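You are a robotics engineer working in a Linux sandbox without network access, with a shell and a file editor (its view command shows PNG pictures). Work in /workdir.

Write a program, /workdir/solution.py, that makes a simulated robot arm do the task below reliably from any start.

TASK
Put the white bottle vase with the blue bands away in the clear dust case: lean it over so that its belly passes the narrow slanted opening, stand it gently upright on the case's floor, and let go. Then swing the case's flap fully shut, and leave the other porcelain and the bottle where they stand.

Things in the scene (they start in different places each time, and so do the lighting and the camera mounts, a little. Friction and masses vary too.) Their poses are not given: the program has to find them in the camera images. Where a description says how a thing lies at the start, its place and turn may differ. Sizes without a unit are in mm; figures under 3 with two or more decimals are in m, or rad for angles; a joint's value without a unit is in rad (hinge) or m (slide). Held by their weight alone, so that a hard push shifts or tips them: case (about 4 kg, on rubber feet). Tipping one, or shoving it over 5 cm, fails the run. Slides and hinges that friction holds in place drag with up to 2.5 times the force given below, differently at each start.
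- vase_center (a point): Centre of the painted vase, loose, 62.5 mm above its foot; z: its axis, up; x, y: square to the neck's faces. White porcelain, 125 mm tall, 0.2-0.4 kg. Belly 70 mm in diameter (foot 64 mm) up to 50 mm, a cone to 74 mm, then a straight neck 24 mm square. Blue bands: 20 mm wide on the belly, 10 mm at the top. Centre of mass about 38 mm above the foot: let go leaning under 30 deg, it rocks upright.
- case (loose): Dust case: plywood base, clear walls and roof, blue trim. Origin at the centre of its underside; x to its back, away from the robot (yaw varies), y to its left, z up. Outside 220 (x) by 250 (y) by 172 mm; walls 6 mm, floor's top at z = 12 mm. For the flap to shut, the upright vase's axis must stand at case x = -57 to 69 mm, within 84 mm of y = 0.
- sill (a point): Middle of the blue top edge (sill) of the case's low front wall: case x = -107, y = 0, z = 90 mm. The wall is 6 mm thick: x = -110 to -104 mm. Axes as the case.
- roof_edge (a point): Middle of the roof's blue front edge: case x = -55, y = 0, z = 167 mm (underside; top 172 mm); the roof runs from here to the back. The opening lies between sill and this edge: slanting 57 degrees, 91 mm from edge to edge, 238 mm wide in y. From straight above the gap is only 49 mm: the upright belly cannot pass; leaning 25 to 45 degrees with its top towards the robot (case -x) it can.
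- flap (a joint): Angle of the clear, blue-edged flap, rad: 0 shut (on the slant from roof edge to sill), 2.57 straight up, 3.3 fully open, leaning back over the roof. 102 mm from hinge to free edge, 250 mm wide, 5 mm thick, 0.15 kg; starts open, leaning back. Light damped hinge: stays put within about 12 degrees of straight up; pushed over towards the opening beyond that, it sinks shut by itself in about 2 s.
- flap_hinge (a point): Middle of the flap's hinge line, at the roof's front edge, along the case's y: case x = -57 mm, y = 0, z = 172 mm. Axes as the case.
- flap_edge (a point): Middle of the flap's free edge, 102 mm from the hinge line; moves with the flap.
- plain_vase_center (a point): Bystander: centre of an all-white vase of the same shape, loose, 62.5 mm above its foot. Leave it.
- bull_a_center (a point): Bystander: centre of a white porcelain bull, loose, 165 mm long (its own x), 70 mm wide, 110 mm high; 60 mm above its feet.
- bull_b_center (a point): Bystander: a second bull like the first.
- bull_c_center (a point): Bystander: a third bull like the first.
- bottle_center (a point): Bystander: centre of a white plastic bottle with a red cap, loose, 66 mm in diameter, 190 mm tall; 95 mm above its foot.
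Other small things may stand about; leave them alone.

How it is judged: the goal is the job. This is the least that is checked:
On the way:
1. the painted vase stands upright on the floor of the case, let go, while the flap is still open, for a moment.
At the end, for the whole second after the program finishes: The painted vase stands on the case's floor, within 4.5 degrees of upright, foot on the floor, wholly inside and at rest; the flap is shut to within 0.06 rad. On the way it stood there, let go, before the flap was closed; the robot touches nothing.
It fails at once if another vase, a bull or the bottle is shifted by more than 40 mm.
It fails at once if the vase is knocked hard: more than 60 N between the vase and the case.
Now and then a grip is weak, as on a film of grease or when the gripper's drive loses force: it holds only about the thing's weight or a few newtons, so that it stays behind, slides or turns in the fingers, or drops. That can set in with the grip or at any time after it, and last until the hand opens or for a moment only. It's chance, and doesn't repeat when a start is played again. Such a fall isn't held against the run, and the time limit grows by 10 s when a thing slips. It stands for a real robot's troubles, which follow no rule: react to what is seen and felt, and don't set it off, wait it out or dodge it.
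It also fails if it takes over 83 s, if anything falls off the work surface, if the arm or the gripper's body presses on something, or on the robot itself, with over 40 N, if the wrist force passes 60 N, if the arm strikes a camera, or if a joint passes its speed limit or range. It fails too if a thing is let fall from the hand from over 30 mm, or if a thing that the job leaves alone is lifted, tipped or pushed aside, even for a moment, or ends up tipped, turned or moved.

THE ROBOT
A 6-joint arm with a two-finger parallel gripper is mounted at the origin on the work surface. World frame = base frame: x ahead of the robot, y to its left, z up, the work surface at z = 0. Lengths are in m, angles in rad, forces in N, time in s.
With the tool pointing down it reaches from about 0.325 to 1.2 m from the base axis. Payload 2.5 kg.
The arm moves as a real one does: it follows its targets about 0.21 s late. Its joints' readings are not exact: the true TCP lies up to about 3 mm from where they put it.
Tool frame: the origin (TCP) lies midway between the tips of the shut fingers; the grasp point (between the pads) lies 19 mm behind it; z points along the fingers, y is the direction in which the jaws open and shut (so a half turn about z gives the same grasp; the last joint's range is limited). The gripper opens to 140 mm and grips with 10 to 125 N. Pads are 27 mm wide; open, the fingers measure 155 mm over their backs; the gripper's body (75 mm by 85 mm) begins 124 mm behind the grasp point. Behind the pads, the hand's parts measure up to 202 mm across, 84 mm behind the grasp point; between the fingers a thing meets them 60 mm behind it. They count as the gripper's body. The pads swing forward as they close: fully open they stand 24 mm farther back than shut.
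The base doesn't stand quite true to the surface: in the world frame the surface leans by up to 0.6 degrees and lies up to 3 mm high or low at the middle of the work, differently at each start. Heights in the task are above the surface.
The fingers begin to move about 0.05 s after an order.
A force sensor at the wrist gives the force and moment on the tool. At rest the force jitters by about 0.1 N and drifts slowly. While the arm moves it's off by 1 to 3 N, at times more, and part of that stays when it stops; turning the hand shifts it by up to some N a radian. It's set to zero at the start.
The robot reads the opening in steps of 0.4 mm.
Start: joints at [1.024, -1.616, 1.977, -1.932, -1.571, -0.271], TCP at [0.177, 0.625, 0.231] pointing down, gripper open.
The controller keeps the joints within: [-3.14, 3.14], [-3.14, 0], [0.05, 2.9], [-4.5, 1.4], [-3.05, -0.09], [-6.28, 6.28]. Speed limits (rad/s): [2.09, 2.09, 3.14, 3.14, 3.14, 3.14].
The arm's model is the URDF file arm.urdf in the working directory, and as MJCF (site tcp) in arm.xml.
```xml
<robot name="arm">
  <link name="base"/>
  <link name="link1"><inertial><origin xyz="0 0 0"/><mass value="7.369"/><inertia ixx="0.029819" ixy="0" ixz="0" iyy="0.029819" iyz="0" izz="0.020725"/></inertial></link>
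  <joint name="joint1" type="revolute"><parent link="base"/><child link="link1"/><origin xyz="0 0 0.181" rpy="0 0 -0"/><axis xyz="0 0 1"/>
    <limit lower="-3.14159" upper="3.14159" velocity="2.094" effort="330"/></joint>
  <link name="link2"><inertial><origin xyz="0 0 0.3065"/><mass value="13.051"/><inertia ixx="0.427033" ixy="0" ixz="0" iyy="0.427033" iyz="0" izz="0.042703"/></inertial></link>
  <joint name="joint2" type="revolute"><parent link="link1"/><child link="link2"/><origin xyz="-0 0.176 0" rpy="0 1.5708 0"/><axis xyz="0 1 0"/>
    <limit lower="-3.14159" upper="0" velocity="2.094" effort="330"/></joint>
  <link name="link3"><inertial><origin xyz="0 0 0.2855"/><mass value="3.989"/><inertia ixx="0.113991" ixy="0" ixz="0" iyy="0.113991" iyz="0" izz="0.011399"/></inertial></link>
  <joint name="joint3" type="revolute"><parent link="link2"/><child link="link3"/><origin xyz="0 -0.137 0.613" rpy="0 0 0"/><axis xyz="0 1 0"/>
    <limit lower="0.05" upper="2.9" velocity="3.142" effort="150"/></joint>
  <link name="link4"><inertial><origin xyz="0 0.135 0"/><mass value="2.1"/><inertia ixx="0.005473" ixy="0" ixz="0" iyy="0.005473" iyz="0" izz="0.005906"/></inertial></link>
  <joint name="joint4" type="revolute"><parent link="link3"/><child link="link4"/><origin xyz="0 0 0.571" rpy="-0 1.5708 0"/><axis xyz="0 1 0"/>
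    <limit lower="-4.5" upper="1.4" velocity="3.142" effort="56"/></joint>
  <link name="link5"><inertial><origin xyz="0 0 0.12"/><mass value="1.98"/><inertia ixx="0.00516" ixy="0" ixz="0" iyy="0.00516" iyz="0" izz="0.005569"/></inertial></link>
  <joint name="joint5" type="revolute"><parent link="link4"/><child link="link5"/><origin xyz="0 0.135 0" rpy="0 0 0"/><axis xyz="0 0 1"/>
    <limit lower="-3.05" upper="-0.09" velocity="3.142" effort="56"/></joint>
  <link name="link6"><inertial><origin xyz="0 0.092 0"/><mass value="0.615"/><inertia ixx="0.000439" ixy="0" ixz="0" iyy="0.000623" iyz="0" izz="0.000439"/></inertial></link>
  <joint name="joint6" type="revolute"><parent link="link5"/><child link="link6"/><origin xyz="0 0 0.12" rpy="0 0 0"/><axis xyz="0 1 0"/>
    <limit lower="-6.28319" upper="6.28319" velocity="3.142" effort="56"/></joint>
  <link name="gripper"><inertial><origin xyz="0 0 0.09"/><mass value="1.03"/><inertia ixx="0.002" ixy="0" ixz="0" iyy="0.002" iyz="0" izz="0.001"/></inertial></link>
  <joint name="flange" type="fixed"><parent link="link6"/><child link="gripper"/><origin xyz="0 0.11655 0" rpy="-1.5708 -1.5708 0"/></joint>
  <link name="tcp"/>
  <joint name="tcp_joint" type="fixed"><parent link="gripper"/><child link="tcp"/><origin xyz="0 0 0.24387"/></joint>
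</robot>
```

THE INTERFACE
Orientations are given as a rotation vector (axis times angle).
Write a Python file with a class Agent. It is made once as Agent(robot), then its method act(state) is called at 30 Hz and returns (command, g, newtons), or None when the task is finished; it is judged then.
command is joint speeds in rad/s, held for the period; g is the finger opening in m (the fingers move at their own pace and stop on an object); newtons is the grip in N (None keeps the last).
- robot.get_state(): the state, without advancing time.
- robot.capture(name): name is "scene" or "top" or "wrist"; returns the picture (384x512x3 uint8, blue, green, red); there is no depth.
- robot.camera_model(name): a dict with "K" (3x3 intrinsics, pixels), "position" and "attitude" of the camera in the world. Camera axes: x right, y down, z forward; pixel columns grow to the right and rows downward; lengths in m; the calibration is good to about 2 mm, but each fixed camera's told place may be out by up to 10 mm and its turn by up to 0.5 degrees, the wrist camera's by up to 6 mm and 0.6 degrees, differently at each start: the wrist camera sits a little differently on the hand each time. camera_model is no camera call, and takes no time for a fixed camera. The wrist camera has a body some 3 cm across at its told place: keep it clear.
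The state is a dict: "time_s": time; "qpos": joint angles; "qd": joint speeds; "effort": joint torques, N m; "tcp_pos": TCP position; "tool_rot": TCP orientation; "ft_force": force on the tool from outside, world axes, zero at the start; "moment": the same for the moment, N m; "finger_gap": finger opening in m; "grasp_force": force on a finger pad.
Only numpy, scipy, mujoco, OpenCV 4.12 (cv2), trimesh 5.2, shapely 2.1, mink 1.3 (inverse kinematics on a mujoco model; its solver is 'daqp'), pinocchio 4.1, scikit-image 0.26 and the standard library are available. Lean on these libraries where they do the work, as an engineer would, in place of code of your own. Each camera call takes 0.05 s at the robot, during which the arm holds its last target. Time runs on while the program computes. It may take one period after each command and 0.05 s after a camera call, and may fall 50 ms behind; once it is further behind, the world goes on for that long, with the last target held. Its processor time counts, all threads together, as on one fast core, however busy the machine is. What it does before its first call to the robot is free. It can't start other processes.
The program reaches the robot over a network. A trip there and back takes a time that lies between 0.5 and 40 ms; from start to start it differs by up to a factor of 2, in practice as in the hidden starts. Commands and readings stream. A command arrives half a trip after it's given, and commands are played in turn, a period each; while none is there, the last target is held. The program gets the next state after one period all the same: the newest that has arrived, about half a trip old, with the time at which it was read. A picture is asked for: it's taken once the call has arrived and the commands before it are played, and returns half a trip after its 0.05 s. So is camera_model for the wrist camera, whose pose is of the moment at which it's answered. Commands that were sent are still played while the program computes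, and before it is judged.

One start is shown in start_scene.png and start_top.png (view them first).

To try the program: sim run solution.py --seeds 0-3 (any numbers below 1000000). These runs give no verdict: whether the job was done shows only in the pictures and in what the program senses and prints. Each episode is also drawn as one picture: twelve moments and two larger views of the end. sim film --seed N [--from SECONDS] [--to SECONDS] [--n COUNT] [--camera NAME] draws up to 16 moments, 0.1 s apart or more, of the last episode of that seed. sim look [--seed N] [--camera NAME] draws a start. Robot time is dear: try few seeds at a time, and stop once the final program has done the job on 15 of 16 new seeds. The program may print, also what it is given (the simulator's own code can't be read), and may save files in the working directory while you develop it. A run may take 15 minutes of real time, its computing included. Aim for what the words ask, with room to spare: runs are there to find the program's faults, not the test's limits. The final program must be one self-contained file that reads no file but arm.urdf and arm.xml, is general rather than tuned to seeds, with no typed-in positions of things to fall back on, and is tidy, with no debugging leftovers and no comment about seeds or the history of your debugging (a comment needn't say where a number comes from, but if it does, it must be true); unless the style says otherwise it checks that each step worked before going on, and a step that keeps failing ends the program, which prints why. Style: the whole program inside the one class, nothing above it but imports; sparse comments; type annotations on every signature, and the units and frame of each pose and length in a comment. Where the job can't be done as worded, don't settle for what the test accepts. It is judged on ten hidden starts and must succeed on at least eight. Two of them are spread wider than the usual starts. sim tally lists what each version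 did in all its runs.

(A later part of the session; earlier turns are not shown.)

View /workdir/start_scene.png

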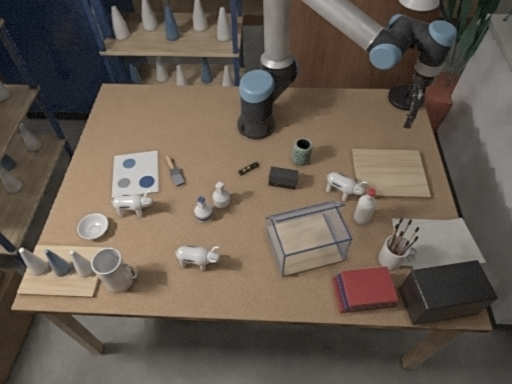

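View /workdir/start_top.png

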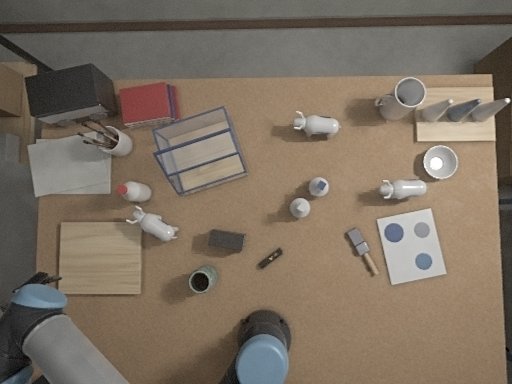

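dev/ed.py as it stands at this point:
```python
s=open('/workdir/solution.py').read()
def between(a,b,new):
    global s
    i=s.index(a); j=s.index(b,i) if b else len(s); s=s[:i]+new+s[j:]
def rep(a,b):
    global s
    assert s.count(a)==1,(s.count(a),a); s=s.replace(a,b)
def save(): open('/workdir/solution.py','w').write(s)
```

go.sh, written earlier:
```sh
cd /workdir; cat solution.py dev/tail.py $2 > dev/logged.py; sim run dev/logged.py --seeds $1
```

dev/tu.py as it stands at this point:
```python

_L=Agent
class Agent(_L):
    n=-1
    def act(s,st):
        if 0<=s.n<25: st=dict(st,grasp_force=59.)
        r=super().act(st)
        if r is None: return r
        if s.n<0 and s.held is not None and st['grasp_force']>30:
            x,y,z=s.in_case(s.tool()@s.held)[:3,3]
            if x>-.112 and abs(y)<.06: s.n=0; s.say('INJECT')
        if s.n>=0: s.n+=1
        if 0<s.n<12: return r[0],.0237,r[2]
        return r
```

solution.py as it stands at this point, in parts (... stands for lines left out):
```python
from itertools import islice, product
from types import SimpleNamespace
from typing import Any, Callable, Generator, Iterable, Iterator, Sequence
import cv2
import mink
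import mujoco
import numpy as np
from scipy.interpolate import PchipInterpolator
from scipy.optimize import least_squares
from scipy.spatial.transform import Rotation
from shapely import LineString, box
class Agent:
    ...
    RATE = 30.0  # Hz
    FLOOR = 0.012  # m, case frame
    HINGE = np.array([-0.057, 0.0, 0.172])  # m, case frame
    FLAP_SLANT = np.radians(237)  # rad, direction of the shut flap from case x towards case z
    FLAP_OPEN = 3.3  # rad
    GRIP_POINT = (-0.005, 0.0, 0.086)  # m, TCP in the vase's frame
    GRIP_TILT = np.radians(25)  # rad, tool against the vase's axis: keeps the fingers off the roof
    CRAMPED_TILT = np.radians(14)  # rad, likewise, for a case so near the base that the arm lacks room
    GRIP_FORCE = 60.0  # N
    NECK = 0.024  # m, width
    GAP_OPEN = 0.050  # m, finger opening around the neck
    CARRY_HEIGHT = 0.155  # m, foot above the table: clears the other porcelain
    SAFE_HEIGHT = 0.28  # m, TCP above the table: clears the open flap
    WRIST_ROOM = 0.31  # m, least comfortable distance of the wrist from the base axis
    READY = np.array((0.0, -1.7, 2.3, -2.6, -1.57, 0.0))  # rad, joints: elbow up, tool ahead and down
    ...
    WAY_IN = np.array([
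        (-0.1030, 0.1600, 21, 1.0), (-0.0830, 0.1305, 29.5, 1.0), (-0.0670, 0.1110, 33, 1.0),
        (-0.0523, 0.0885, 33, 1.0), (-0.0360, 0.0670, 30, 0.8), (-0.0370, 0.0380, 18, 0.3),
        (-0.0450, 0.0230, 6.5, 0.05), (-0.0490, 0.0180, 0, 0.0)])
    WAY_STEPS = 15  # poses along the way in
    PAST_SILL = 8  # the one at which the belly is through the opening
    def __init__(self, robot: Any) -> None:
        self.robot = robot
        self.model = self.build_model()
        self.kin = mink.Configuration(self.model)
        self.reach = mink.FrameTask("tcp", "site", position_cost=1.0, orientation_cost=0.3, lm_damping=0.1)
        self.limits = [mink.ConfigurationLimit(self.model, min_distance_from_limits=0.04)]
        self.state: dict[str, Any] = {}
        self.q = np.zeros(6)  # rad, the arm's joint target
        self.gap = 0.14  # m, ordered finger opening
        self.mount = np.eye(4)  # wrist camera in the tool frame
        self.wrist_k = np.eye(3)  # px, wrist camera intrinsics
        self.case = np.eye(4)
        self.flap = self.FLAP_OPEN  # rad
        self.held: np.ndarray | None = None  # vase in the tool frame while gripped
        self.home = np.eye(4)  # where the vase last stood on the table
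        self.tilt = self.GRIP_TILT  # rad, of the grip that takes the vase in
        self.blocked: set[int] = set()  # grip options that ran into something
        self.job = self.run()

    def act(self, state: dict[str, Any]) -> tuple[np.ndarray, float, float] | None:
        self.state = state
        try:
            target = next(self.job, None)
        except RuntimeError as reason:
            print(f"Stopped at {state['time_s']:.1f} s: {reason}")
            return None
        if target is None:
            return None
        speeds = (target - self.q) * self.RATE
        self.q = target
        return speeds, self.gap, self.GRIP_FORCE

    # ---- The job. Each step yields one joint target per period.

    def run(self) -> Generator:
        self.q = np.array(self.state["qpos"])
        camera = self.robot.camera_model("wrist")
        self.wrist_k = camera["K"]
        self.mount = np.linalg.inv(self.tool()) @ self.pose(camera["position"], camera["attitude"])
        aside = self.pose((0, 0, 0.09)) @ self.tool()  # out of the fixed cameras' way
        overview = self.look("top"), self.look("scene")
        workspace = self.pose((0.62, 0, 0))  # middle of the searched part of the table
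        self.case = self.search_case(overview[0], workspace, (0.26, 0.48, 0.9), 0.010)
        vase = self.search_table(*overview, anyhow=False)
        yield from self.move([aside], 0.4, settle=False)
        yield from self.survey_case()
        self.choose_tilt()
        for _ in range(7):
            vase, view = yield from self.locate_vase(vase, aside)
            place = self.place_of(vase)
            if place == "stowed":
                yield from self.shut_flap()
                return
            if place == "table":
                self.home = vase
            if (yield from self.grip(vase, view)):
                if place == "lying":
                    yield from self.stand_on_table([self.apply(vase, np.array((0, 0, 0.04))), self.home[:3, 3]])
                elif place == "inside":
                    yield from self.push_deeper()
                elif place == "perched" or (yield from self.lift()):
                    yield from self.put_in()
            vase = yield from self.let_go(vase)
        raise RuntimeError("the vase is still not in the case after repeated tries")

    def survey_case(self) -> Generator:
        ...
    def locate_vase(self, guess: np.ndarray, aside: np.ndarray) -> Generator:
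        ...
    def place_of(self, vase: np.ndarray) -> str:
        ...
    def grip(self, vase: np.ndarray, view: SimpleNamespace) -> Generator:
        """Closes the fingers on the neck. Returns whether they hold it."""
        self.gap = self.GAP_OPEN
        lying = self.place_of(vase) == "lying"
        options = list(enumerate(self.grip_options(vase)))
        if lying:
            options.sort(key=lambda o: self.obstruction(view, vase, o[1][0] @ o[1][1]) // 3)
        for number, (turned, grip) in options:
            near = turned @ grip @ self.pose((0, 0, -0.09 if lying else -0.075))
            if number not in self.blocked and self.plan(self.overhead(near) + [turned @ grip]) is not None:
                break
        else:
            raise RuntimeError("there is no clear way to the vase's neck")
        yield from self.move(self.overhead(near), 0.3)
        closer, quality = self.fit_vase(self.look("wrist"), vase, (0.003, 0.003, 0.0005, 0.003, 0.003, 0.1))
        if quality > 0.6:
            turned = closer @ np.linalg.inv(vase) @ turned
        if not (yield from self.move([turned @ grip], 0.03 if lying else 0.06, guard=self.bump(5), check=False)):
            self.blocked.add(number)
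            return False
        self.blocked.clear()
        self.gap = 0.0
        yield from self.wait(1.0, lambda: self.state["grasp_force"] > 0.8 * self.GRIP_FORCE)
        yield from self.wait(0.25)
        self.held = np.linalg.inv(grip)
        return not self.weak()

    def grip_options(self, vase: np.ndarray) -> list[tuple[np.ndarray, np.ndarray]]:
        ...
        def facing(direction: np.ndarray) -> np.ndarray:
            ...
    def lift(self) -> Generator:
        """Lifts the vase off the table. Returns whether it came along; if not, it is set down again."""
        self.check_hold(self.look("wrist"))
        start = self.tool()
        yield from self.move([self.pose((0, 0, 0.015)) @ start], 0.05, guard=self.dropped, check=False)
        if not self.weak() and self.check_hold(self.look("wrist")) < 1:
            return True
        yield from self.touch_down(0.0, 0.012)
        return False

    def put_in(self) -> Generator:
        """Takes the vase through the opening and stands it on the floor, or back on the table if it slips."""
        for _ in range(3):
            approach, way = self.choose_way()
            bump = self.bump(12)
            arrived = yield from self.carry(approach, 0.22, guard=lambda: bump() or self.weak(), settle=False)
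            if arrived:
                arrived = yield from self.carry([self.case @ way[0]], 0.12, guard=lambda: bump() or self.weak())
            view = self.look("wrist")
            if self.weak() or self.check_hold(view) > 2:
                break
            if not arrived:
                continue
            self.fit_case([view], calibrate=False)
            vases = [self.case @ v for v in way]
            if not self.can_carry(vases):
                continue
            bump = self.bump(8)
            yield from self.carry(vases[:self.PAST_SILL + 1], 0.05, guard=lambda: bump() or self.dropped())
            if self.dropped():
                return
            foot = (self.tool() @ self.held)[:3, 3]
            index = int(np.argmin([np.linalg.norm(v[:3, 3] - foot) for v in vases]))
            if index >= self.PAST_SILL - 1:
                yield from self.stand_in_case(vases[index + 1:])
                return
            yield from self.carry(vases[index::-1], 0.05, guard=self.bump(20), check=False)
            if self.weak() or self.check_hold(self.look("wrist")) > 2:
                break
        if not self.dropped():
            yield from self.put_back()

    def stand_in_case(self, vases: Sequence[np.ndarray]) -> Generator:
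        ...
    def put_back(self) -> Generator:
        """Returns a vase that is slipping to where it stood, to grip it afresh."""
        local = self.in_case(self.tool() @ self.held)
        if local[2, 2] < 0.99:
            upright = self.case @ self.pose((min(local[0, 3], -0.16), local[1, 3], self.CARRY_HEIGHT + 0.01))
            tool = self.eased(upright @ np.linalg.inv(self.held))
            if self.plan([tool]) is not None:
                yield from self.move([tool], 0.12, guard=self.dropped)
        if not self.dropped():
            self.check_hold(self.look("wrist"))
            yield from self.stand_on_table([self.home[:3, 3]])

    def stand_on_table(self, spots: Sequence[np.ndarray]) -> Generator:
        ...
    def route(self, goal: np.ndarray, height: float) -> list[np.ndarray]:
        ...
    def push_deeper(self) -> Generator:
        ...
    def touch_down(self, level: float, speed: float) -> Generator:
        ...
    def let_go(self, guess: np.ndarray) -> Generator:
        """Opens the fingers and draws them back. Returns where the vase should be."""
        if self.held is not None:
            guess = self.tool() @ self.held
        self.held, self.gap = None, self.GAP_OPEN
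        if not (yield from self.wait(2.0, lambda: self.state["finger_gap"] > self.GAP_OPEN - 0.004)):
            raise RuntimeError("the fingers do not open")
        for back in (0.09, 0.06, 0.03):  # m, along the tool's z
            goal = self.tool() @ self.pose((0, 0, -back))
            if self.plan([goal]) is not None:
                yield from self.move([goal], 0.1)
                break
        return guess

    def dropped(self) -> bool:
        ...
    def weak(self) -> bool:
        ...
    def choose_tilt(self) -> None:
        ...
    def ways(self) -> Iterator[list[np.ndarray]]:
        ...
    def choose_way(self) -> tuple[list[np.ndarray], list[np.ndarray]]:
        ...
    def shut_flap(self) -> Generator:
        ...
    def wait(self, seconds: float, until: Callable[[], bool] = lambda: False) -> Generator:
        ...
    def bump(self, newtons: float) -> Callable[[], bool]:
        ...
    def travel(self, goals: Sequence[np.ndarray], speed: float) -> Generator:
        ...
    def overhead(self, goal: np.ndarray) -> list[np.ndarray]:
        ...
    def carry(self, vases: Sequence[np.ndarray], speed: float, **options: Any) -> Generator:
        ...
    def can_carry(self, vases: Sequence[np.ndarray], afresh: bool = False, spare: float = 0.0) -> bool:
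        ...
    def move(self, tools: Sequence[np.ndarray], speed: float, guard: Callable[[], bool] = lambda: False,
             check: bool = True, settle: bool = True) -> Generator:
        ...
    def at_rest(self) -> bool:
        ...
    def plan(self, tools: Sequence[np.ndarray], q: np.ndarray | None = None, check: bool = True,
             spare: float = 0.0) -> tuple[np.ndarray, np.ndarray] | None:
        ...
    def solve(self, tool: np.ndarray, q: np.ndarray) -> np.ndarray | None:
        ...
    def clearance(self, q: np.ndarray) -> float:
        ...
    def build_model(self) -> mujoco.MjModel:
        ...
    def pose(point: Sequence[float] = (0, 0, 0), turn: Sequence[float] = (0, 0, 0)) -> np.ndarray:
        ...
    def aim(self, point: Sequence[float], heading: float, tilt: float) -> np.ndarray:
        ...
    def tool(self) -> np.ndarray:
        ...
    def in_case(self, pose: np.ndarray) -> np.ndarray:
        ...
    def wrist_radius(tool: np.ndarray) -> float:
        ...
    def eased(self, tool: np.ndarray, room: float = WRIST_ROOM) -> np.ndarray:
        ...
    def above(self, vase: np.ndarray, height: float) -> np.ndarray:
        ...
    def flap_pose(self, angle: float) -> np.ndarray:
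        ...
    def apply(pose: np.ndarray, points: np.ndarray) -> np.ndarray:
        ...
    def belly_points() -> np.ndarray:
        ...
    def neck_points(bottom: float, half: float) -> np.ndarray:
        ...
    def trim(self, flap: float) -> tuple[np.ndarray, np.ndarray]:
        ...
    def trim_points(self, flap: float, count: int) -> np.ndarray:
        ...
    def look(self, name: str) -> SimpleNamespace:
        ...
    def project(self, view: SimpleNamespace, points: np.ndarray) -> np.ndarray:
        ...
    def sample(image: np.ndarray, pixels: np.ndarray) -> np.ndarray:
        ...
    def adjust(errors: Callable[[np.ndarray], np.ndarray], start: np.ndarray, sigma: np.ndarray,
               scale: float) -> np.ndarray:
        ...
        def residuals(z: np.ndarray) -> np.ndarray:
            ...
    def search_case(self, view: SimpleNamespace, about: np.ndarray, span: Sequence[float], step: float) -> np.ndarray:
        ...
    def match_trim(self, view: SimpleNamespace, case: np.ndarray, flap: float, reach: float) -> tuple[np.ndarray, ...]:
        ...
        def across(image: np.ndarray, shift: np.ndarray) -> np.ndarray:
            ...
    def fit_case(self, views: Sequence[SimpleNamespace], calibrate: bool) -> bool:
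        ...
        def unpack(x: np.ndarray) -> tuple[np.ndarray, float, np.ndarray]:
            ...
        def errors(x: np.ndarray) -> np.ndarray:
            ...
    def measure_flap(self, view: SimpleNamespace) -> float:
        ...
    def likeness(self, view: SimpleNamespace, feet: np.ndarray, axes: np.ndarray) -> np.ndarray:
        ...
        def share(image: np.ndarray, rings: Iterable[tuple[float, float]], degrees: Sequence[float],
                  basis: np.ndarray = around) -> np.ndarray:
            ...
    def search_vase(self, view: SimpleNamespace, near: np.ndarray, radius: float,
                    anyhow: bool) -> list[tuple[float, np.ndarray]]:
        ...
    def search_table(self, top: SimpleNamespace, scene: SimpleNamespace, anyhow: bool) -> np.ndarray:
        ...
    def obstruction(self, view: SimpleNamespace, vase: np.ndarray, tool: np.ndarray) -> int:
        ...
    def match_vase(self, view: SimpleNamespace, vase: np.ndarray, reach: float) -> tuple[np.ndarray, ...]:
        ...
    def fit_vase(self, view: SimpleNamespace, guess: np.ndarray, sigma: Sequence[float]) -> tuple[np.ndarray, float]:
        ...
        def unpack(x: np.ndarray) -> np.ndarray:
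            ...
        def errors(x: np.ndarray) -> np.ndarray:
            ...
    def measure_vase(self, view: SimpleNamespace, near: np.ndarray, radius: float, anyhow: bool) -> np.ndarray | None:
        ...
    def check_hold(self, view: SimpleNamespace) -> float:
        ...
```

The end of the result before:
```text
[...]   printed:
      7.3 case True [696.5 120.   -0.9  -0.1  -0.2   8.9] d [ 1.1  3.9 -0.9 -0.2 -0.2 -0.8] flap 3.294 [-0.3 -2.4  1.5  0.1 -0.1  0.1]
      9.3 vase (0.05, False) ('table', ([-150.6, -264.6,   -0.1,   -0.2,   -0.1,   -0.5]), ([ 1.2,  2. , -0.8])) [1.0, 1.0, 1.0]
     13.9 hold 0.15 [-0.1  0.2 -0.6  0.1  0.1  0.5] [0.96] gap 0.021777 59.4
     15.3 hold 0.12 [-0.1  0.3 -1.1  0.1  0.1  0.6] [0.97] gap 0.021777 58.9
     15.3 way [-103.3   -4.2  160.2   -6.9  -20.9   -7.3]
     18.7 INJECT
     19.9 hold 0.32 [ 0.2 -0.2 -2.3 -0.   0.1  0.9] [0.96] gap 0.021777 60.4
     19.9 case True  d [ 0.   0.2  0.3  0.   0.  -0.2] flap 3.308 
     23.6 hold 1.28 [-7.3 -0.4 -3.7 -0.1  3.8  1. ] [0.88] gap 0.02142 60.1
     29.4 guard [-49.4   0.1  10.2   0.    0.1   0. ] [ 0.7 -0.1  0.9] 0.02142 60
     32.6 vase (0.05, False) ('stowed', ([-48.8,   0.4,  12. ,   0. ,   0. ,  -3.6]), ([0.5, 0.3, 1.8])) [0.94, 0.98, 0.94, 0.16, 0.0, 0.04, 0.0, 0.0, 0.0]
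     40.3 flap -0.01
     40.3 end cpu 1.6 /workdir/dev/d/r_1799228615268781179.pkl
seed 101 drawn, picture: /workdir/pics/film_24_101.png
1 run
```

```bash
cd /workdir; sed -i 's/if 0<s.n<12: return r\[0\],.0237/if 0<s.n<3: return r[0],.026/' dev/tu.py; sh dev/go.sh 101 dev/tu.py | sed 's/array//g' | cut -c1-190
```

```text
seed 101: ran (68.57 s, 0.97 s of it while the program computed)
  peaks (forces smoothed over 0.04 s; joint_speed as a share of its limit): {'wrist_N': 9.42, 'joint_speed': 0.5}
  printed:
      7.3 case True [696.5 120.1  -0.9  -0.1  -0.2   9. ] d [ 1.1  3.9 -0.9 -0.2 -0.2 -0.7] flap 3.295 [-0.2 -2.1  1.6  0.1 -0.1  0.1]
      9.3 vase (0.05, False) ('table', ([-150.7, -264.5,   -0.1,   -0.2,   -0.1,   -0.5]), ([ 1.3,  2.1, -0.8])) [1.0, 1.0, 1.0]
     13.9 hold 0.25 [-0.2  0.3 -1.   0.2  0.1  0.9] [0.96] gap 0.021777 59.3
     15.2 hold 0.1 [-0.2  0.4 -1.4  0.2  0.2  1. ] [0.97] gap 0.021777 58.8
     15.2 way [-103.3   -4.2  160.2   -6.9  -20.9   -7.3]
     18.7 INJECT
     19.9 hold 4.68 [-11.8   0.8 -18.2   0.9   2.1   1.8] [0.55, 0.26, 0.55, 0.42, 0.25, 0.39, 0.72, 0.4, 0.4, 0.35, 0.69, 0.39, 0.34] gap 0.020706 61.2
     22.4 hold 0.48 [-11.9   1.1 -19.8   1.6   2.2   2.7] [0.62, 0.66, 0.62, 0.69, 0.28, 0.52, 0.61, 0.31, 0.33, 0.46, 0.55, 0.35, 0.38] gap 0.020706 61.1
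     28.5 guard [-150.9 -264.2    1.4    0.     0.    -1.8] [0.6 0.  2. ] 0.020706 62
     32.0 vase (0.05, False) ('table', ([-149.7, -264.1,   -0.1,   -0.2,   -0.1,   -3.6]), ([ 1.2,  0.3, -1.5])) [1.0, 0.99, 1.0]
     36.5 hold 0.07 [ 0.   0.1 -0.3  0.  -0.   0.6] [0.96] gap 0.021777 59.5
     37.8 hold 0.16 [-0.8 -0.  -0.6 -0.   0.4  0.8] [0.96] gap 0.021777 58.8
     37.8 way [-103.3   -4.2  160.2   -6.9  -20.9   -7.3]
     42.5 hold 0.88 [-4.8 -0.4 -4.  -0.1  2.6  1.5] [0.9] gap 0.021777 58.8
     42.5 case True  d [ 0.   0.1  0.1  0.   0.  -0.2] flap 3.309 
     42.5 way [-104.2    8.3  160.8   13.8  -20.8   14.6]
     46.0 hold 0.19 [-6.1 -0.2 -3.5 -0.   3.1  0.9] [0.84] gap 0.021777 58.8
     46.0 case True  d [ 0.7  0.4 -0.2  0.   0.   0.2] flap 3.315 
     50.0 hold 0.09 [-6.5  0.2 -3.8  0.1  3.4  1.3] [0.88] gap 0.021777 58.9
     56.1 guard [-49.4   0.1   9.9   0.    0.   -0. ] [ 0.9 -0.2  0.9] 0.021777 59
     59.4 vase (0.05, False) ('stowed', ([-47.8,  -0.3,  11.9,  -0. ,   0. ,  -1. ]), ([ 1.6, -0.2,  2. ])) [0.91, 0.91, 0.91, 0.0, 0.0, 0.0, 0.0, 0.0, 0.0]
     67.2 flap 0.01
     67.2 end cpu 3.4 /workdir/dev/d/r_1799228751940619933.pkl
seed 101 drawn, picture: /workdir/pics/film_25_101.png
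1 run
```

```bash
cd /workdir; python3 - <<'E'
import sys; sys.path.insert(0,'dev')
from ed import *
rep('''            print(f"Stopped at {state['time_s']:.1f} s: {reason}")''','''            self.report(f"stopped: {reason}")''')
rep('''    # ---- The job.''','''    def report(self, text: str) -> None:
        print(f"{self.state['time_s']:.1f} s: {text}")

    # ---- The job.''')
rep('''                yield from self.shut_flap()
                return
''','''                yield from self.shut_flap()
                x, y, _ = self.in_case(vase)[:3, 3]  # m, case frame
                self.report(f"done: vase at case x = {x:.3f} m, y = {y:.3f} m; flap at {self.flap:.2f} rad")
                return
''')
rep('''        self.held = np.linalg.inv(grip)
        return not self.weak()''','''        self.held = np.linalg.inv(grip)
        if self.weak():
            self.report("the grip is weak")
        return not self.weak()''')
rep("            self.blocked.add(number)\n","            self.report(\"the hand met something on its way to the neck\")\n            self.blocked.add(number)\n")
rep("        yield from self.touch_down(0.0, 0.012)\n","        self.report(\"the vase slipped as it was lifted\")\n        yield from self.touch_down(0.0, 0.012)\n")
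rep('''to grip it afresh."""
''','''to grip it afresh."""
        self.report("the vase is slipping and goes back to the table")
''')
rep('''            guess = self.tool() @ self.held
''','''            guess = self.tool() @ self.held
            if self.dropped():
                self.report("the vase is out of the fingers")
''')
rep('''            yield from self.carry(vases[index::-1]''','''            self.report("the vase touched the opening and is drawn back")
            yield from self.carry(vases[index::-1]''')
rep("        self.limits = [mink.ConfigurationLimit(self.model, min_distance_from_limits=0.04)]","        self.limits = [mink.ConfigurationLimit(self.model, min_distance_from_limits=0.04)]  # rad")
save()
E
awk 'length>120{print FILENAME": "FNR}' solution.py; sed -n '385,$p' solution.py
```

```text
        options = product((0, 0.04, -0.04), np.radians((0, 10, -10, 20, -20, 30, -30, 38, -38)))
        for y, swing in sorted(options, key=lambda o: abs(o[0]) * 3 + abs(o[1])):
            way = []
            for x, z, lean, share in profile(np.linspace(0, len(self.WAY_IN) - 1, self.WAY_STEPS)):
                vase = self.pose((x - short * (1 - share) ** 2, y, z), (0, -np.radians(lean), 0)) @ belly
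                vase[:3, :3] = self.pose(turn=slant * swing * share)[:3, :3] @ vase[:3, :3]
                way.append(vase @ np.linalg.inv(belly))
            if self.can_carry([self.case @ v for v in way[::-1]], afresh=True, spare=0.003):
                yield way

    def choose_way(self) -> tuple[list[np.ndarray], list[np.ndarray]]:
        """Vase poses to the opening, around the case or else over it, and through the opening (case frame)."""
        for height in (self.CARRY_HEIGHT, self.SAFE_HEIGHT):
            for way in islice(self.ways(), 6):
                for turn in (0, 0.6, -0.6):
                    front = self.pose((-0.15, way[0][1, 3], self.CARRY_HEIGHT + 0.005), (0, 0, turn))  # case frame
                    approach = self.route(self.case @ front, height)
                    if self.can_carry(approach + [self.case @ v for v in way]):
                        return approach, way
        raise RuntimeError("the arm cannot take the vase through the opening")

    def shut_flap(self) -> Generator:
        """Pushes the flap over from behind with the shut fingertips, and watches it sink shut."""
        self.gap = 0.0
        station = self.eased(self.case @ self.aim((-0.14, 0, 0.29), 0, 0.3), 0.33)  # outside the flap's sweep
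        for _ in range(4):
            if self.flap > 2.2:
                arc = []
                for angle in np.linspace(self.flap + 0.15, 1.9, 9):
                    edge = self.apply(self.flap_pose(angle), np.array((0.098, 0, 0)))  # m, case frame
                    arc.append(self.case @ self.aim(edge + (0.021, 0, -0.016), 0, 0))
                if (yield from self.move(self.overhead(arc[0]), 0.22, guard=self.bump(12))):
                    yield from self.move(arc, 0.08, guard=self.bump(15), check=False, settle=False)
                yield from self.move([self.pose((0, 0, 0.06)) @ self.tool(), station], 0.2, check=False)
            yield from self.wait(1.2)
            self.flap = self.measure_flap(self.look("wrist"))
            if self.flap < 0.05:
                return
        raise RuntimeError(f"the flap was not seen to shut; it was last seen at {self.flap:.2f} rad")

    # ---- Motion

    def wait(self, seconds: float, until: Callable[[], bool] = lambda: False) -> Generator:
        for _ in range(round(seconds * self.RATE)):
            if until():
                return True
            yield self.q
        return False

    def bump(self, newtons: float) -> Callable[[], bool]:
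        """A guard that fires once the wrist force has changed by this much."""
        before = np.array(self.state["ft_force"])
        return lambda: np.linalg.norm(self.state["ft_force"] - before) > newtons

    def travel(self, goals: Sequence[np.ndarray], speed: float) -> Generator:
        """Moves the empty hand, at speed m/s, to the first tool pose it can reach, or else near the first."""
        for goal in [*goals, self.eased(goals[0])]:
            if min(self.tool()[2, 3], goal[2, 3]) > 0.17 and self.plan([goal], spare=0.009) is not None:
                return (yield from self.move([goal], speed))
            if self.plan(self.overhead(goal)) is not None:
                return (yield from self.move(self.overhead(goal), speed))
        raise RuntimeError("the arm cannot reach its viewpoint")

    def overhead(self, goal: np.ndarray) -> list[np.ndarray]:
        """Tool poses up from here, across above the case, and down to the goal."""
        start, end = (self.pose((0, 0, max(0.0, self.SAFE_HEIGHT - t[2, 3]))) @ t for t in (self.tool(), goal))
        stops = [start, end]
        if start[2, 2] > -0.75:  # a steeply tilted hand is pointed down before it is turned
            stops.insert(1, self.aim(start[:3, 3], np.arctan2(start[0, 1], -start[1, 1]), 0))
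        return [self.eased(stop) for stop in stops] + [goal]

    def carry(self, vases: Sequence[np.ndarray], speed: float, **options: Any) -> Generator:
        """Moves the held vase through the given poses, at speed m/s."""
        return (yield from self.move([v @ np.linalg.inv(self.held) for v in vases], speed, **options))

    def can_carry(self, vases: Sequence[np.ndarray], afresh: bool = False, spare: float = 0.0) -> bool:
        """Whether the held vase can pass these poses: from here, or afresh from the first, clear by spare m."""
        tools = [v @ np.linalg.inv(self.held) for v in vases]
        if not afresh:
            return self.plan(tools) is not None
        q = self.solve(tools[0], self.READY)
        return q is not None and self.plan(tools, q, spare=spare) is not None

    def move(self, tools: Sequence[np.ndarray], speed: float, guard: Callable[[], bool] = lambda: False,
             check: bool = True, settle: bool = True) -> Generator:
        """Moves the tool through the given poses, at speed m/s. Returns False if the guard stopped it."""
        path = self.plan(tools, check=check)
        if path is None:
            raise RuntimeError("the arm has no clear path")
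        joints, lengths = path
        knots = np.r_[0, np.cumsum(np.maximum(lengths / speed, np.abs(np.diff(joints, axis=0)).max(1) / 1.3) + 1e-4)]
        ramp = np.hanning(16)
        progress = np.cumsum(np.convolve(np.ones(int(knots[-1] * self.RATE) + 1), ramp))
        clear = True
        for target in PchipInterpolator(knots, joints)(progress / progress[-1] * knots[-1]):
            yield target
            if guard():
                clear = False
                break
        if clear and settle:
            yield from self.wait(1.0, lambda: guard() or self.at_rest())
            clear = not guard()
        if not clear:
            # The arm lags its target, so the target is taken back to where the arm is.
            stop = np.array(self.state["qpos"])
            yield from np.linspace(self.q, stop, int(np.abs(stop - self.q).max() * self.RATE) + 2)[1:]
            yield from self.wait(0.4)
        return clear

    def at_rest(self) -> bool:
        return np.abs(self.state["qpos"] - self.q).max() < 4e-4

    def plan(self, tools: Sequence[np.ndarray], q: np.ndarray | None = None, check: bool = True,
             spare: float = 0.0) -> tuple[np.ndarray, np.ndarray] | None:
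        """Joint angles along straight lines through the tool poses and each step's length (m), or None."""
        joints, lengths = [self.q if q is None else q], []
        self.kin.update(joints[0])
        start = self.kin.get_transform_frame_to_world("tcp", "site").as_matrix()
        least = min(spare, self.clearance(joints[0]) - 0.001) if q is None else spare
        for goal in tools:
            shift = goal[:3, 3] - start[:3, 3]
            turn = Rotation.from_matrix(goal[:3, :3] @ start[:3, :3].T).as_rotvec()
            length = np.linalg.norm(np.r_[shift, 0.2 * turn])
            count = int(length / 0.025) + 1
            room = min(self.WRIST_ROOM, self.wrist_radius(start), self.wrist_radius(goal)) - 0.005
            for share in np.arange(1, count + 1) / count:
                tool = self.pose(start[:3, 3] + share * shift, share * turn)
                tool[:3, :3] = tool[:3, :3] @ start[:3, :3]
                angles = self.solve(self.eased(tool, room), joints[-1])
                if angles is None or np.abs(angles - joints[-1]).max() > 0.3:
                    return None
                if check and self.clearance(angles) < least:
                    return None
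                joints.append(angles)
                lengths.append(length / count)
            start = goal
        return np.array(joints), np.array(lengths)

    def solve(self, tool: np.ndarray, q: np.ndarray) -> np.ndarray | None:
        self.kin.update(q)
        self.reach.set_target(mink.SE3.from_matrix(tool))
        for _ in range(30):
            if np.abs(self.reach.compute_error(self.kin)).max() < 1e-4:
                return self.kin.q.copy()
            step = mink.solve_ik(self.kin, [self.reach], 1.0, "daqp", damping=1e-8, limits=self.limits)
            self.kin.integrate_inplace(step / max(1.0, np.abs(step).max() / 0.4), 1.0)
        return None

    def clearance(self, q: np.ndarray) -> float:
        """Least distance (m, up to 0.01) between things in the collision model that must not touch."""
        data = self.kin.data
        for index, pose in enumerate((self.case, self.case @ self.flap_pose(self.flap))):
            data.mocap_pos[index] = pose[:3, 3]
            mujoco.mju_mat2Quat(data.mocap_quat[index], pose[:3, :3].ravel())
        held = self.pose((0, 0, -0.25)) if self.held is None else self.held  # parked inside the hand
        self.model.body("vase").pos = held[:3, 3]
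        mujoco.mju_mat2Quat(self.model.body("vase").quat, held[:3, :3].ravel())
        self.kin.update(q)
        mujoco.mj_collision(self.model, data)
        return data.contact.dist.min(initial=0.01)

    def build_model(self) -> mujoco.MjModel:
        """The arm with padded collision shapes, the case, and a ceiling over the things on the table."""
        spec = mujoco.MjSpec.from_file("arm.xml")
        spec.joint("joint2").range[0] = -2.45  # rad: keeps the elbow high and near the base
        base, forearm, wall, floor, clutter, table = 1, 2, 4, 8, 16, 32
        shape = mujoco.mjtGeom
        world = spec.worldbody
        case, flap = world.add_body(mocap=True), world.add_body(mocap=True)
        hand = spec.body("gripper").add_body(pos=spec.site("tcp").pos)
        vase = hand.add_body(name="vase")
        wrist = base | wall | clutter
        fingers = base | forearm | wall | floor | table
        # m, each body's own frame: the capsule's ends and radius; what it is; what it must avoid.
        for body, ends, radius, kind, avoid in (
                (world, (0, 0, 0, 0, 0, 0.21), 0.105, base, 0),
                (spec.body("link2"), (0, -0.13, 0, 0, 0.03, 0), 0.098, base, 0),
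                (spec.body("link2"), (0, 0, 0, 0, 0, 0.6), 0.08, base, 0),
                (spec.body("link3"), (0, 0, 0.01, 0, 0, 0.57), 0.055, forearm, wall | clutter),
                (spec.body("link4"), (0, -0.03, 0, 0, 0.13, 0), 0.056, 0, wrist),
                (spec.body("link5"), (0, 0, -0.03, 0, 0, 0.13), 0.056, 0, wrist),
                (spec.body("link5"), (0, -0.01, 0.12, 0, 0.066, 0.12), 0.056, 0, wrist),
                (hand, (0, 0, -0.28, 0, 0, -0.19), 0.056, 0, fingers),
                (hand, (0.079, -0.022, -0.235, 0.079, -0.022, -0.22), 0.035, 0, fingers)):
            body.add_geom(type=shape.mjGEOM_CAPSULE, fromto=ends, size=(radius, 0, 0),
                          contype=kind, conaffinity=avoid)
        corners = np.array(list(product((-1, 1), repeat=3)))
        # m, each body's own frame: the box's centre and half sizes; what it is; what it must avoid.
        for body, centre, half, kind, avoid in (
                (hand, (0, 0, -0.027), (0.0135, 0.035, 0.027), 0, fingers),
                (hand, (0, 0, -0.070), (0.016, 0.066, 0.018), 0, fingers),
                (hand, (0, 0, -0.116), (0.020, 0.076, 0.028), 0, fingers),
                (hand, (0, 0, -0.165), (0.040, 0.070, 0.022), 0, fingers),
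                (vase, (0, 0, 0.1), (0.012, 0.012, 0.025), 0, wall),
                (case, (-0.107, 0, 0.045), (0.003, 0.125, 0.045), wall, 0),
                (case, (0.107, 0, 0.086), (0.003, 0.125, 0.086), wall, 0),
                (case, (0.0275, 0, 0.1695), (0.0825, 0.125, 0.0025), wall, 0),
                (case, (0, 0, 0.006), (0.11, 0.125, 0.006), floor, 0),
                (flap, (0.051, 0, 0), (0.051, 0.125, 0.0025), wall, 0)):
            # Meshes, because MuJoCo's box-box test reports false contacts when it is given a margin.
            mesh = spec.add_mesh(name=f"box{len(spec.meshes)}", uservert=np.ravel(half * corners))
            body.add_geom(type=shape.mjGEOM_MESH, meshname=mesh.name, pos=centre, contype=kind, conaffinity=avoid)
        profile = ((-0.11, 0), (-0.11, 0.093), (-0.058, 0.172), (0.11, 0.172), (0.11, 0))  # m, case x and z
        spec.add_mesh(name="side", uservert=[c for x, z in profile for y in (-0.003, 0.003) for c in (x, y, z)])
        for y in (-0.122, 0.122):
            case.add_geom(type=shape.mjGEOM_MESH, meshname="side", pos=(0, y, 0), contype=wall, conaffinity=0)
        spec.add_mesh(name="belly", uservert=self.belly_points().ravel())
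        vase.add_geom(type=shape.mjGEOM_MESH, meshname="belly", contype=0, conaffinity=wall)
        for height, kind in ((0.145, clutter), (0.004, table)):
            world.add_geom(type=shape.mjGEOM_PLANE, pos=(0, 0, height), size=(2, 2, 1), contype=kind, conaffinity=0)
        for geom in spec.geoms:
            geom.margin = 0.01
        return spec.compile()

    # ---- Geometry

    @staticmethod
    def pose(point: Sequence[float] = (0, 0, 0), turn: Sequence[float] = (0, 0, 0)) -> np.ndarray:
        """Pose from a position (m) and a rotation vector (rad), in the caller's frame."""
        pose = np.eye(4)
        pose[:3, :3] = cv2.Rodrigues(np.array(turn, float))[0]
        pose[:3, 3] = point
        return pose

    def aim(self, point: Sequence[float], heading: float, tilt: float) -> np.ndarray:
        """Tool pose in the caller's frame: pointing down, tilted towards the heading, camera uppermost."""
        return self.pose(point, (0, 0, heading)) @ self.pose(turn=(0, -tilt, 0)) @ np.diag((1.0, -1, -1, 1))

    def tool(self) -> np.ndarray:
        return self.pose(self.state["tcp_pos"], self.state["tool_rot"])

    def in_case(self, pose: np.ndarray) -> np.ndarray:
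        """A world pose in the case frame."""
        return np.linalg.inv(self.case) @ pose

    @staticmethod
    def wrist_radius(tool: np.ndarray) -> float:
        """Distance (m) of the wrist's centre from the base axis."""
        return float(np.linalg.norm(tool[:2, 3] - 0.36 * tool[:2, 2]))

    def eased(self, tool: np.ndarray, room: float = WRIST_ROOM) -> np.ndarray:
        """The tool pose, tilted about the TCP if need be until the wrist is room m from the base axis."""
        tool = tool.copy()
        for _ in range(4):
            x, y = tool[:2, 3] / np.linalg.norm(tool[:2, 3])
            angle = np.clip((room - self.wrist_radius(tool)) / 0.36, 0, 0.3)
            tool[:3, :3] = self.pose(turn=(-y * angle, x * angle, 0))[:3, :3] @ tool[:3, :3]
        return tool

    def above(self, vase: np.ndarray, height: float) -> np.ndarray:
        """A tool pose, height m over the table, from which the camera looks down on the vase."""
        x, y, _ = self.apply(vase, np.array((0, 0, 0.05)))
        back = height - 0.215  # m: puts the vase above the fingers in the picture
        outwards = max(0.0, 0.38 + back - np.hypot(x, y)) / height  # rad: keeps the tool within reach
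< truncated lines 255-353 >
...: float) -> tuple[np.ndarray, ...]:
        """For points along the trim: whether a bar lies within reach px across it, its pixel, the normal."""
        points = self.apply(case, self.trim_points(flap, 14))
        pixels = self.project(view, points)
        normals = np.gradient(pixels, axis=1)[..., ::-1].reshape(-1, 2) * (1, -1)
        normals /= np.linalg.norm(normals, axis=1, keepdims=True)
        depths = (points - view.camera[:3, 3]) @ view.camera[:3, 2]
        half = (self.trim(flap)[1][:, None] / 2 * view.k[0, 0] / depths).reshape(-1, 1)
        pixels = pixels.reshape(-1, 2)
        offsets = np.arange(-reach, reach + 0.1, 0.2)

        def across(image: np.ndarray, shift: np.ndarray) -> np.ndarray:
            return self.sample(image, pixels[:, None] + (offsets + shift)[..., None] * normals[:, None])

        rise, fall = (np.maximum(across(view.blue, s * (half - 1)) - across(view.blue, s * (half + 1)), 0)
                      for s in (-1, 1))
        strength = np.sqrt(rise * fall) * across(view.free, -half - 1) * across(view.free, half + 1)
        return strength.max(1) > 0.04, pixels + offsets[strength.argmax(1), None] * normals, normals

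    def fit_case(self, views: Sequence[SimpleNamespace], calibrate: bool) -> bool:
        """Fits the case and flap, and if asked the camera mount, to the trim. Keeps only a good fit."""
        # Unknowns: the case's shift (m) and turn (rad) in its own frame, the flap's turn, the mount's likewise.
        if calibrate:
            sigma = np.array((0.03, 0.03, 0.002, 0.004, 0.004, 0.1, 0.03) + (0.003,) * 3 + (0.006,) * 3)
        else:
            sigma = np.array((0.004, 0.004, 0.001, 0.001, 0.001, 0.01, 0.03))

        def unpack(x: np.ndarray) -> tuple[np.ndarray, float, np.ndarray]:
            mount = self.mount @ self.pose(x[7:10], x[10:]) if calibrate else self.mount
            for view in views:
                view.camera = view.tool @ mount
            return self.case @ self.pose(x[:3], x[3:6]), self.flap + x[6], mount

        def errors(x: np.ndarray) -> np.ndarray:
            case, flap, _ = unpack(x)
            points = self.apply(case, self.trim_points(flap, 14)).reshape(-1, 3)
            return np.concatenate([((self.project(view, points) - pixels) * normals).sum(1)[seen]
                                   for view, (seen, pixels, normals) in zip(views, matches)])

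        x = np.zeros(len(sigma))
        for reach in (16, 8, 3) if calibrate else (6, 3):
            matches = [self.match_trim(view, *unpack(x)[:2], reach) for view in views]
            x = self.adjust(errors, x, sigma, reach / 4)
        if (np.abs(errors(x)) < 1).sum() < 40 * len(views):
            return False
        self.case, self.flap, self.mount = unpack(x)
        return True

    def measure_flap(self, view: SimpleNamespace) -> float:
        """The flap's angle (rad): the widest at which all three of its bars are seen, else the last known."""
        angles = np.arange(-0.1, 3.45, 0.02)
        seen = []
        for angle in angles:
            bars = self.match_trim(view, self.case, angle, 1.0)[0].reshape(-1, 14)
            seen.append(bars[-3:].mean(1).min() > 0.55)
        if not any(seen):
            return self.flap
        last = np.flatnonzero(seen)[-1]
        return float(angles[np.array(seen) & (angles > angles[last] - 0.15)].mean())

    def likeness(self, view: SimpleNamespace, feet: np.ndarray, axes: np.ndarray) -> np.ndarray:
        """How much the picture looks like the painted vase (0 to 1), for each foot position (m) and axis."""
        blue = np.clip((view.blue - 0.01) / 0.07, 0, 1)
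        pale = np.clip((view.blue + 0.17) / 0.08, 0, 1)
        white = (pale - blue) * np.clip(view.image[..., 0] / np.median(view.image[..., 0]) * 3 - 2, 0, 1)
        eye = view.camera[:3, 3] - feet - 0.06 * axes
        eye /= np.linalg.norm(eye, axis=1, keepdims=True)
        side = np.cross(axes, eye)
        broadside = np.linalg.norm(side, axis=1)
        side /= broadside[:, None] + 1e-9
        around = np.stack([np.cross(side, axes), side, axes], axis=1)
        facing = np.stack([np.cross(side, eye), side, axes], axis=1)

        def share(image: np.ndarray, rings: Iterable[tuple[float, float]], degrees: Sequence[float],
                  basis: np.ndarray = around) -> np.ndarray:
            # Rings are (radius, height) in m, vase frame; 0 degrees is the side towards the camera.
            points = np.array([(r * np.cos(a), r * np.sin(a), z) for r, z in rings for a in np.radians(degrees)])
            pixels = self.project(view, feet[:, None] + points @ basis)
            seen = self.sample(view.free, pixels)
            return ((self.sample(image, pixels) * seen).sum(1) + 0.25) / (seen.sum(1) + 0.6)

        cap = share(blue, [(0.007, 0.121)], range(0, 360, 60))
        around_cap = 1 - share(blue, [(0.024, 0.121)], range(0, 360, 45), facing)
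        cone = share(white, [(0.028, 0.056)], range(-90, 91, 30))
        neck = share(white, [(0.007, 0.08), (0.007, 0.097)], (-90, 90))
        band = share(blue, [(0.035, 0.028)], range(-60, 61, 30))
        outside = 1 - share(pale, [(0.044, 0.02), (0.044, 0.05)], (-110, -90, 90, 110))
        weight = np.clip(2 * broadside - 0.8, 0, 1)
        marks = (cap + weight * band * (0.5 + 0.5 * neck) * 2) / (1 + 2 * weight)
        return marks * around_cap ** 2 * (0.2 + 0.8 * cone) * (0.5 + 0.5 * outside)

    def search_vase(self, view: SimpleNamespace, near: np.ndarray, radius: float,
                    anyhow: bool) -> list[tuple[float, np.ndarray]]:
        """Scores and poses of the likeliest vases within radius m of a pose: standing, or if anyhow, fallen too."""
        # The foot's height (m), the axis's turn away from upright (rad), both in the case frame.
        stances = [(0.0, (0, 0, 0)), (self.FLOOR, (0, 0, 0))]
        if anyhow:
            stances += [(0.088, (0, lean, 0)) for lean in (0.0, 0.1, 0.2, 0.3)]
            stances += [(0.035, np.pi / 2 * np.array((np.cos(a), np.sin(a), 0))) for a in np.arange(36) * np.pi / 18]
        camera = self.in_case(view.camera)
        stride = max(1, round(0.003 * view.k[0, 0] / camera[2, 3]))
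        rows, columns = np.nonzero(view.blue[::stride, ::stride] > 0.03)
        rays = np.c_[columns * stride, rows * stride, np.ones(len(rows))] @ (camera[:3, :3] @ np.linalg.inv(view.k)).T
        poses = []
        for height, turn in stances:
            stance = self.pose(turn=turn)
            # Each blue pixel is taken for the vase's top or, if the vase lies, for its belly band.
            paint = 0.122 * stance[:3, 2] if stance[2, 2] > 0.5 else 0.028 * stance[:3, 2] + (0, 0, 0.033)
            start = camera[:3, 3] - paint
            feet = start + rays * (height - start[2]) / rays[:, 2:]
            middle = feet + 0.04 * stance[:3, 2]
            within = (np.abs(middle[:, :2]) < (0.125, 0.14)).all(1)
            keep = within == (height in (self.FLOOR, 0.088))
            keep &= np.linalg.norm((feet - self.in_case(near)[:3, 3])[:, :2], axis=1) < radius
            block = np.tile(stance, (keep.sum(), 1, 1))
            block[:, :3, 3] = feet[keep]
            poses.append(self.case @ block)
        poses = np.concatenate(poses)
        scores = self.likeness(view, poses[:, :3, 3], poses[:, :3, 2]) if len(poses) else np.zeros(0)
        found = []
        while len(found) < 5 and scores.max(initial=0) > 0.15:
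            best = scores.argmax()
            found.append((scores[best], poses[best]))
            scores[np.linalg.norm((poses - poses[best])[:, :3, 2:] * (0.06, 1), axis=(1, 2)) < 0.04] = 0
        return found

    def search_table(self, top: SimpleNamespace, scene: SimpleNamespace, anyhow: bool) -> np.ndarray:
        """The painted vase's pose, roughly, from the fixed cameras, which may disagree by some 20 mm."""
        shifts = np.array(list(product(*[np.arange(-0.024, 0.025, 0.004)] * 2, (0,))))
        found = [(score + self.likeness(scene, v[:3, 3] + shifts, np.tile(v[:3, 2], (len(shifts), 1))).max(), v)
                 for score, v in self.search_vase(top, self.case, 0.75, anyhow)]
        if not found:
            raise RuntimeError("the fixed cameras do not see the painted vase")
        return max(found, key=lambda f: f[0])[1]

    def obstruction(self, view: SimpleNamespace, vase: np.ndarray, tool: np.ndarray) -> int:
        """How many low points of the open hand at a tool pose are seen against neither table nor vase."""
        outline = ((0.033, 0.0), (0.036, -0.015), (0.038, -0.03), (0.04, -0.045), (0.07, -0.06), (0.075, -0.09))
        hand = self.apply(tool, np.array([(x, side * (y - inward), z) for y, z in outline  # m, tool frame
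                                          for x, side, inward in product((-0.018, 0, 0.018), (-1, 1), (0, 0.01))]))
        things = np.uint8((view.blue > -0.12) & (view.free > 0.5))
        for solid in (self.belly_points(), self.neck_points(0.06, 0.017)):
            hull = cv2.convexHull(np.int32(self.project(view, self.apply(vase, solid))))
            cv2.fillConvexPoly(things, hull, 0)
            cv2.polylines(things, [hull], True, 0, 5)
        return int((self.sample(things, self.project(view, hand[:, None])).ravel() * (hand[:, 2] < 0.11)).sum())

    def match_vase(self, view: SimpleNamespace, vase: np.ndarray, reach: float) -> tuple[np.ndarray, ...]:
        """Outline points (m, vase frame) with their edges' pixels and normals, and the share that has one."""
        cap, neck = self.neck_points(0.115, 0.0119), self.neck_points(0.06, 0.015)
        offsets = np.arange(-reach, reach + 0.1, 0.2)
        found, shares = [], []
        # Each outlined part, with the least blueness expected inside it.
        for solid, level in ((cap, 0.02), (self.belly_points(), -0.17)):
            corners = self.project(view, self.apply(vase, solid))
            loop = cv2.convexHull(np.float32(corners), returnPoints=False).ravel()
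            loop = np.r_[loop, loop[0]]
            edges = np.diff(corners[loop], axis=0)
            knots = np.r_[0, np.cumsum(np.linalg.norm(edges, axis=1))]
            along = (np.arange(40) + 0.5) / 40 * knots[-1]
            points = np.stack([np.interp(along, knots, c) for c in solid[loop].T], axis=1)
            normals = edges[np.searchsorted(knots, along) - 1, ::-1] * (1, -1)
            normals /= np.linalg.norm(normals, axis=1, keepdims=True)
            pixels = self.project(view, self.apply(vase, points))
            line = pixels[:, None] + offsets[:, None] * normals[:, None]
            out = normals[:, None]
            # A gripped vase's top stands out in front of the fingers.
            free = np.ones_like(view.free) if solid is cap and self.held is not None else view.free
            visible = self.sample(free, pixels[:, None]).ravel() > 0.5
            inside, outside = self.sample(view.blue, line - 2 * out), self.sample(view.blue, line + 2 * out)
            drop = (inside - outside) * (inside > level) * self.sample(free, line + out)
            if solid is not cap:
                cover = cv2.convexHull(np.float32(self.project(view, self.apply(vase, neck))))
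                visible &= [cv2.pointPolygonTest(cover, tuple(p), False) < 0 for p in pixels]
                visible &= self.sample(view.blue, pixels[:, None] + 5 * out).ravel() < 0.05
                drop *= outside < -0.06
            # Blueness picks the edge; the plain colour step places it without bias.
            step = np.linalg.norm(self.sample(view.image, line - out) - self.sample(view.image, line + out), axis=2)
            best = offsets[(step * (np.abs(offsets - offsets[drop.argmax(1), None]) < 1.1)).argmax(1)]
            good = visible & (drop.max(1) > 0.027)
            found.append((points[good], (pixels + best[:, None] * normals)[good], normals[good]))
            shares.append((good & (np.abs(best) < 1.3)).sum() / max(visible.sum(), 10))
        return *(np.vstack(part) for part in zip(*found)), np.mean(shares)

    def fit_vase(self, view: SimpleNamespace, guess: np.ndarray, sigma: Sequence[float]) -> tuple[np.ndarray, float]:
        """The vase pose that fits its outline, and the share that fits. sigma: m and rad, at the neck."""
        neck = self.pose((0, 0, 0.1))

        def unpack(x: np.ndarray) -> np.ndarray:
            return guess @ neck @ self.pose(x[:3], x[3:]) @ np.linalg.inv(neck)

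        def errors(x: np.ndarray) -> np.ndarray:
            return ((self.project(view, self.apply(unpack(x), points)) - pixels) * normals).sum(1)

        x = np.zeros(6)
        for reach in (9, 5, 3):
            points, pixels, normals, _ = self.match_vase(view, unpack(x), reach)
            x = self.adjust(errors, x, np.array(sigma), reach / 4)
        return unpack(x), self.match_vase(view, unpack(x), 3)[3]

    def measure_vase(self, view: SimpleNamespace, near: np.ndarray, radius: float, anyhow: bool) -> np.ndarray | None:
        """The pose of the vase at rest within radius m of a pose, or None."""
        hinge = self.project(view, self.apply(self.case, self.trim(self.flap)[0][1]))
        depth = np.linalg.norm(view.camera[:3, 3] - self.apply(self.case, self.HINGE))
        cv2.line(view.free, *np.int32(hinge), 0, int(0.011 * view.k[0, 0] / depth) + 1)
        fits = []
        for score, guess in self.search_vase(view, near, radius, anyhow):
            sigma = {"lying": (0.0015, 0.0015, 0.004, 0.03, 0.03, 0.5),  # m and rad, vase frame
                     "perched": (0.004, 0.004, 0.002, 0.05, 0.05, 0.5),
                     }.get(self.place_of(guess), (0.01, 0.01, 0.0005, 0.004, 0.004, 0.5))
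            for turn in np.radians((0, 30, 60)):
                vase, quality = self.fit_vase(view, guess @ self.pose(turn=(0, 0, turn)), sigma)
                if quality > 0.55:
                    fits.append((quality + score, vase))
        return max(fits, key=lambda f: f[0])[1] if fits else None

    def check_hold(self, view: SimpleNamespace) -> float:
        """Updates the vase's pose in the hand. Returns how far it moved, 1 being a slip beyond doubt."""
        before, neck = view.tool @ self.held, self.pose((0, 0, 0.1))
        sigma = (0.004, 0.002, 0.003, 0.01, 0.05, 0.03)  # m and rad, vase frame
        vase, quality = self.fit_vase(view, before, sigma)
        if quality < 0.7:
            guesses = [before @ neck @ self.pose((0, 0, -slide), (0, turn, 0)) @ np.linalg.inv(neck)
                       for slide, turn in product((0, 0.012, 0.024), (-0.2, 0, 0.2, 0.4))]
            vase, quality = max([(vase, quality)] + [self.fit_vase(view, g, sigma) for g in guesses],
                                key=lambda f: f[1])
        if quality < 0.5:
            return np.inf
        self.held = np.linalg.inv(view.tool) @ vase
        change = np.linalg.inv(before @ neck) @ vase @ neck
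        return max(np.linalg.norm(change[:3, 3]) / 0.004, np.linalg.norm(change[:2, 2]) / 0.05)
```

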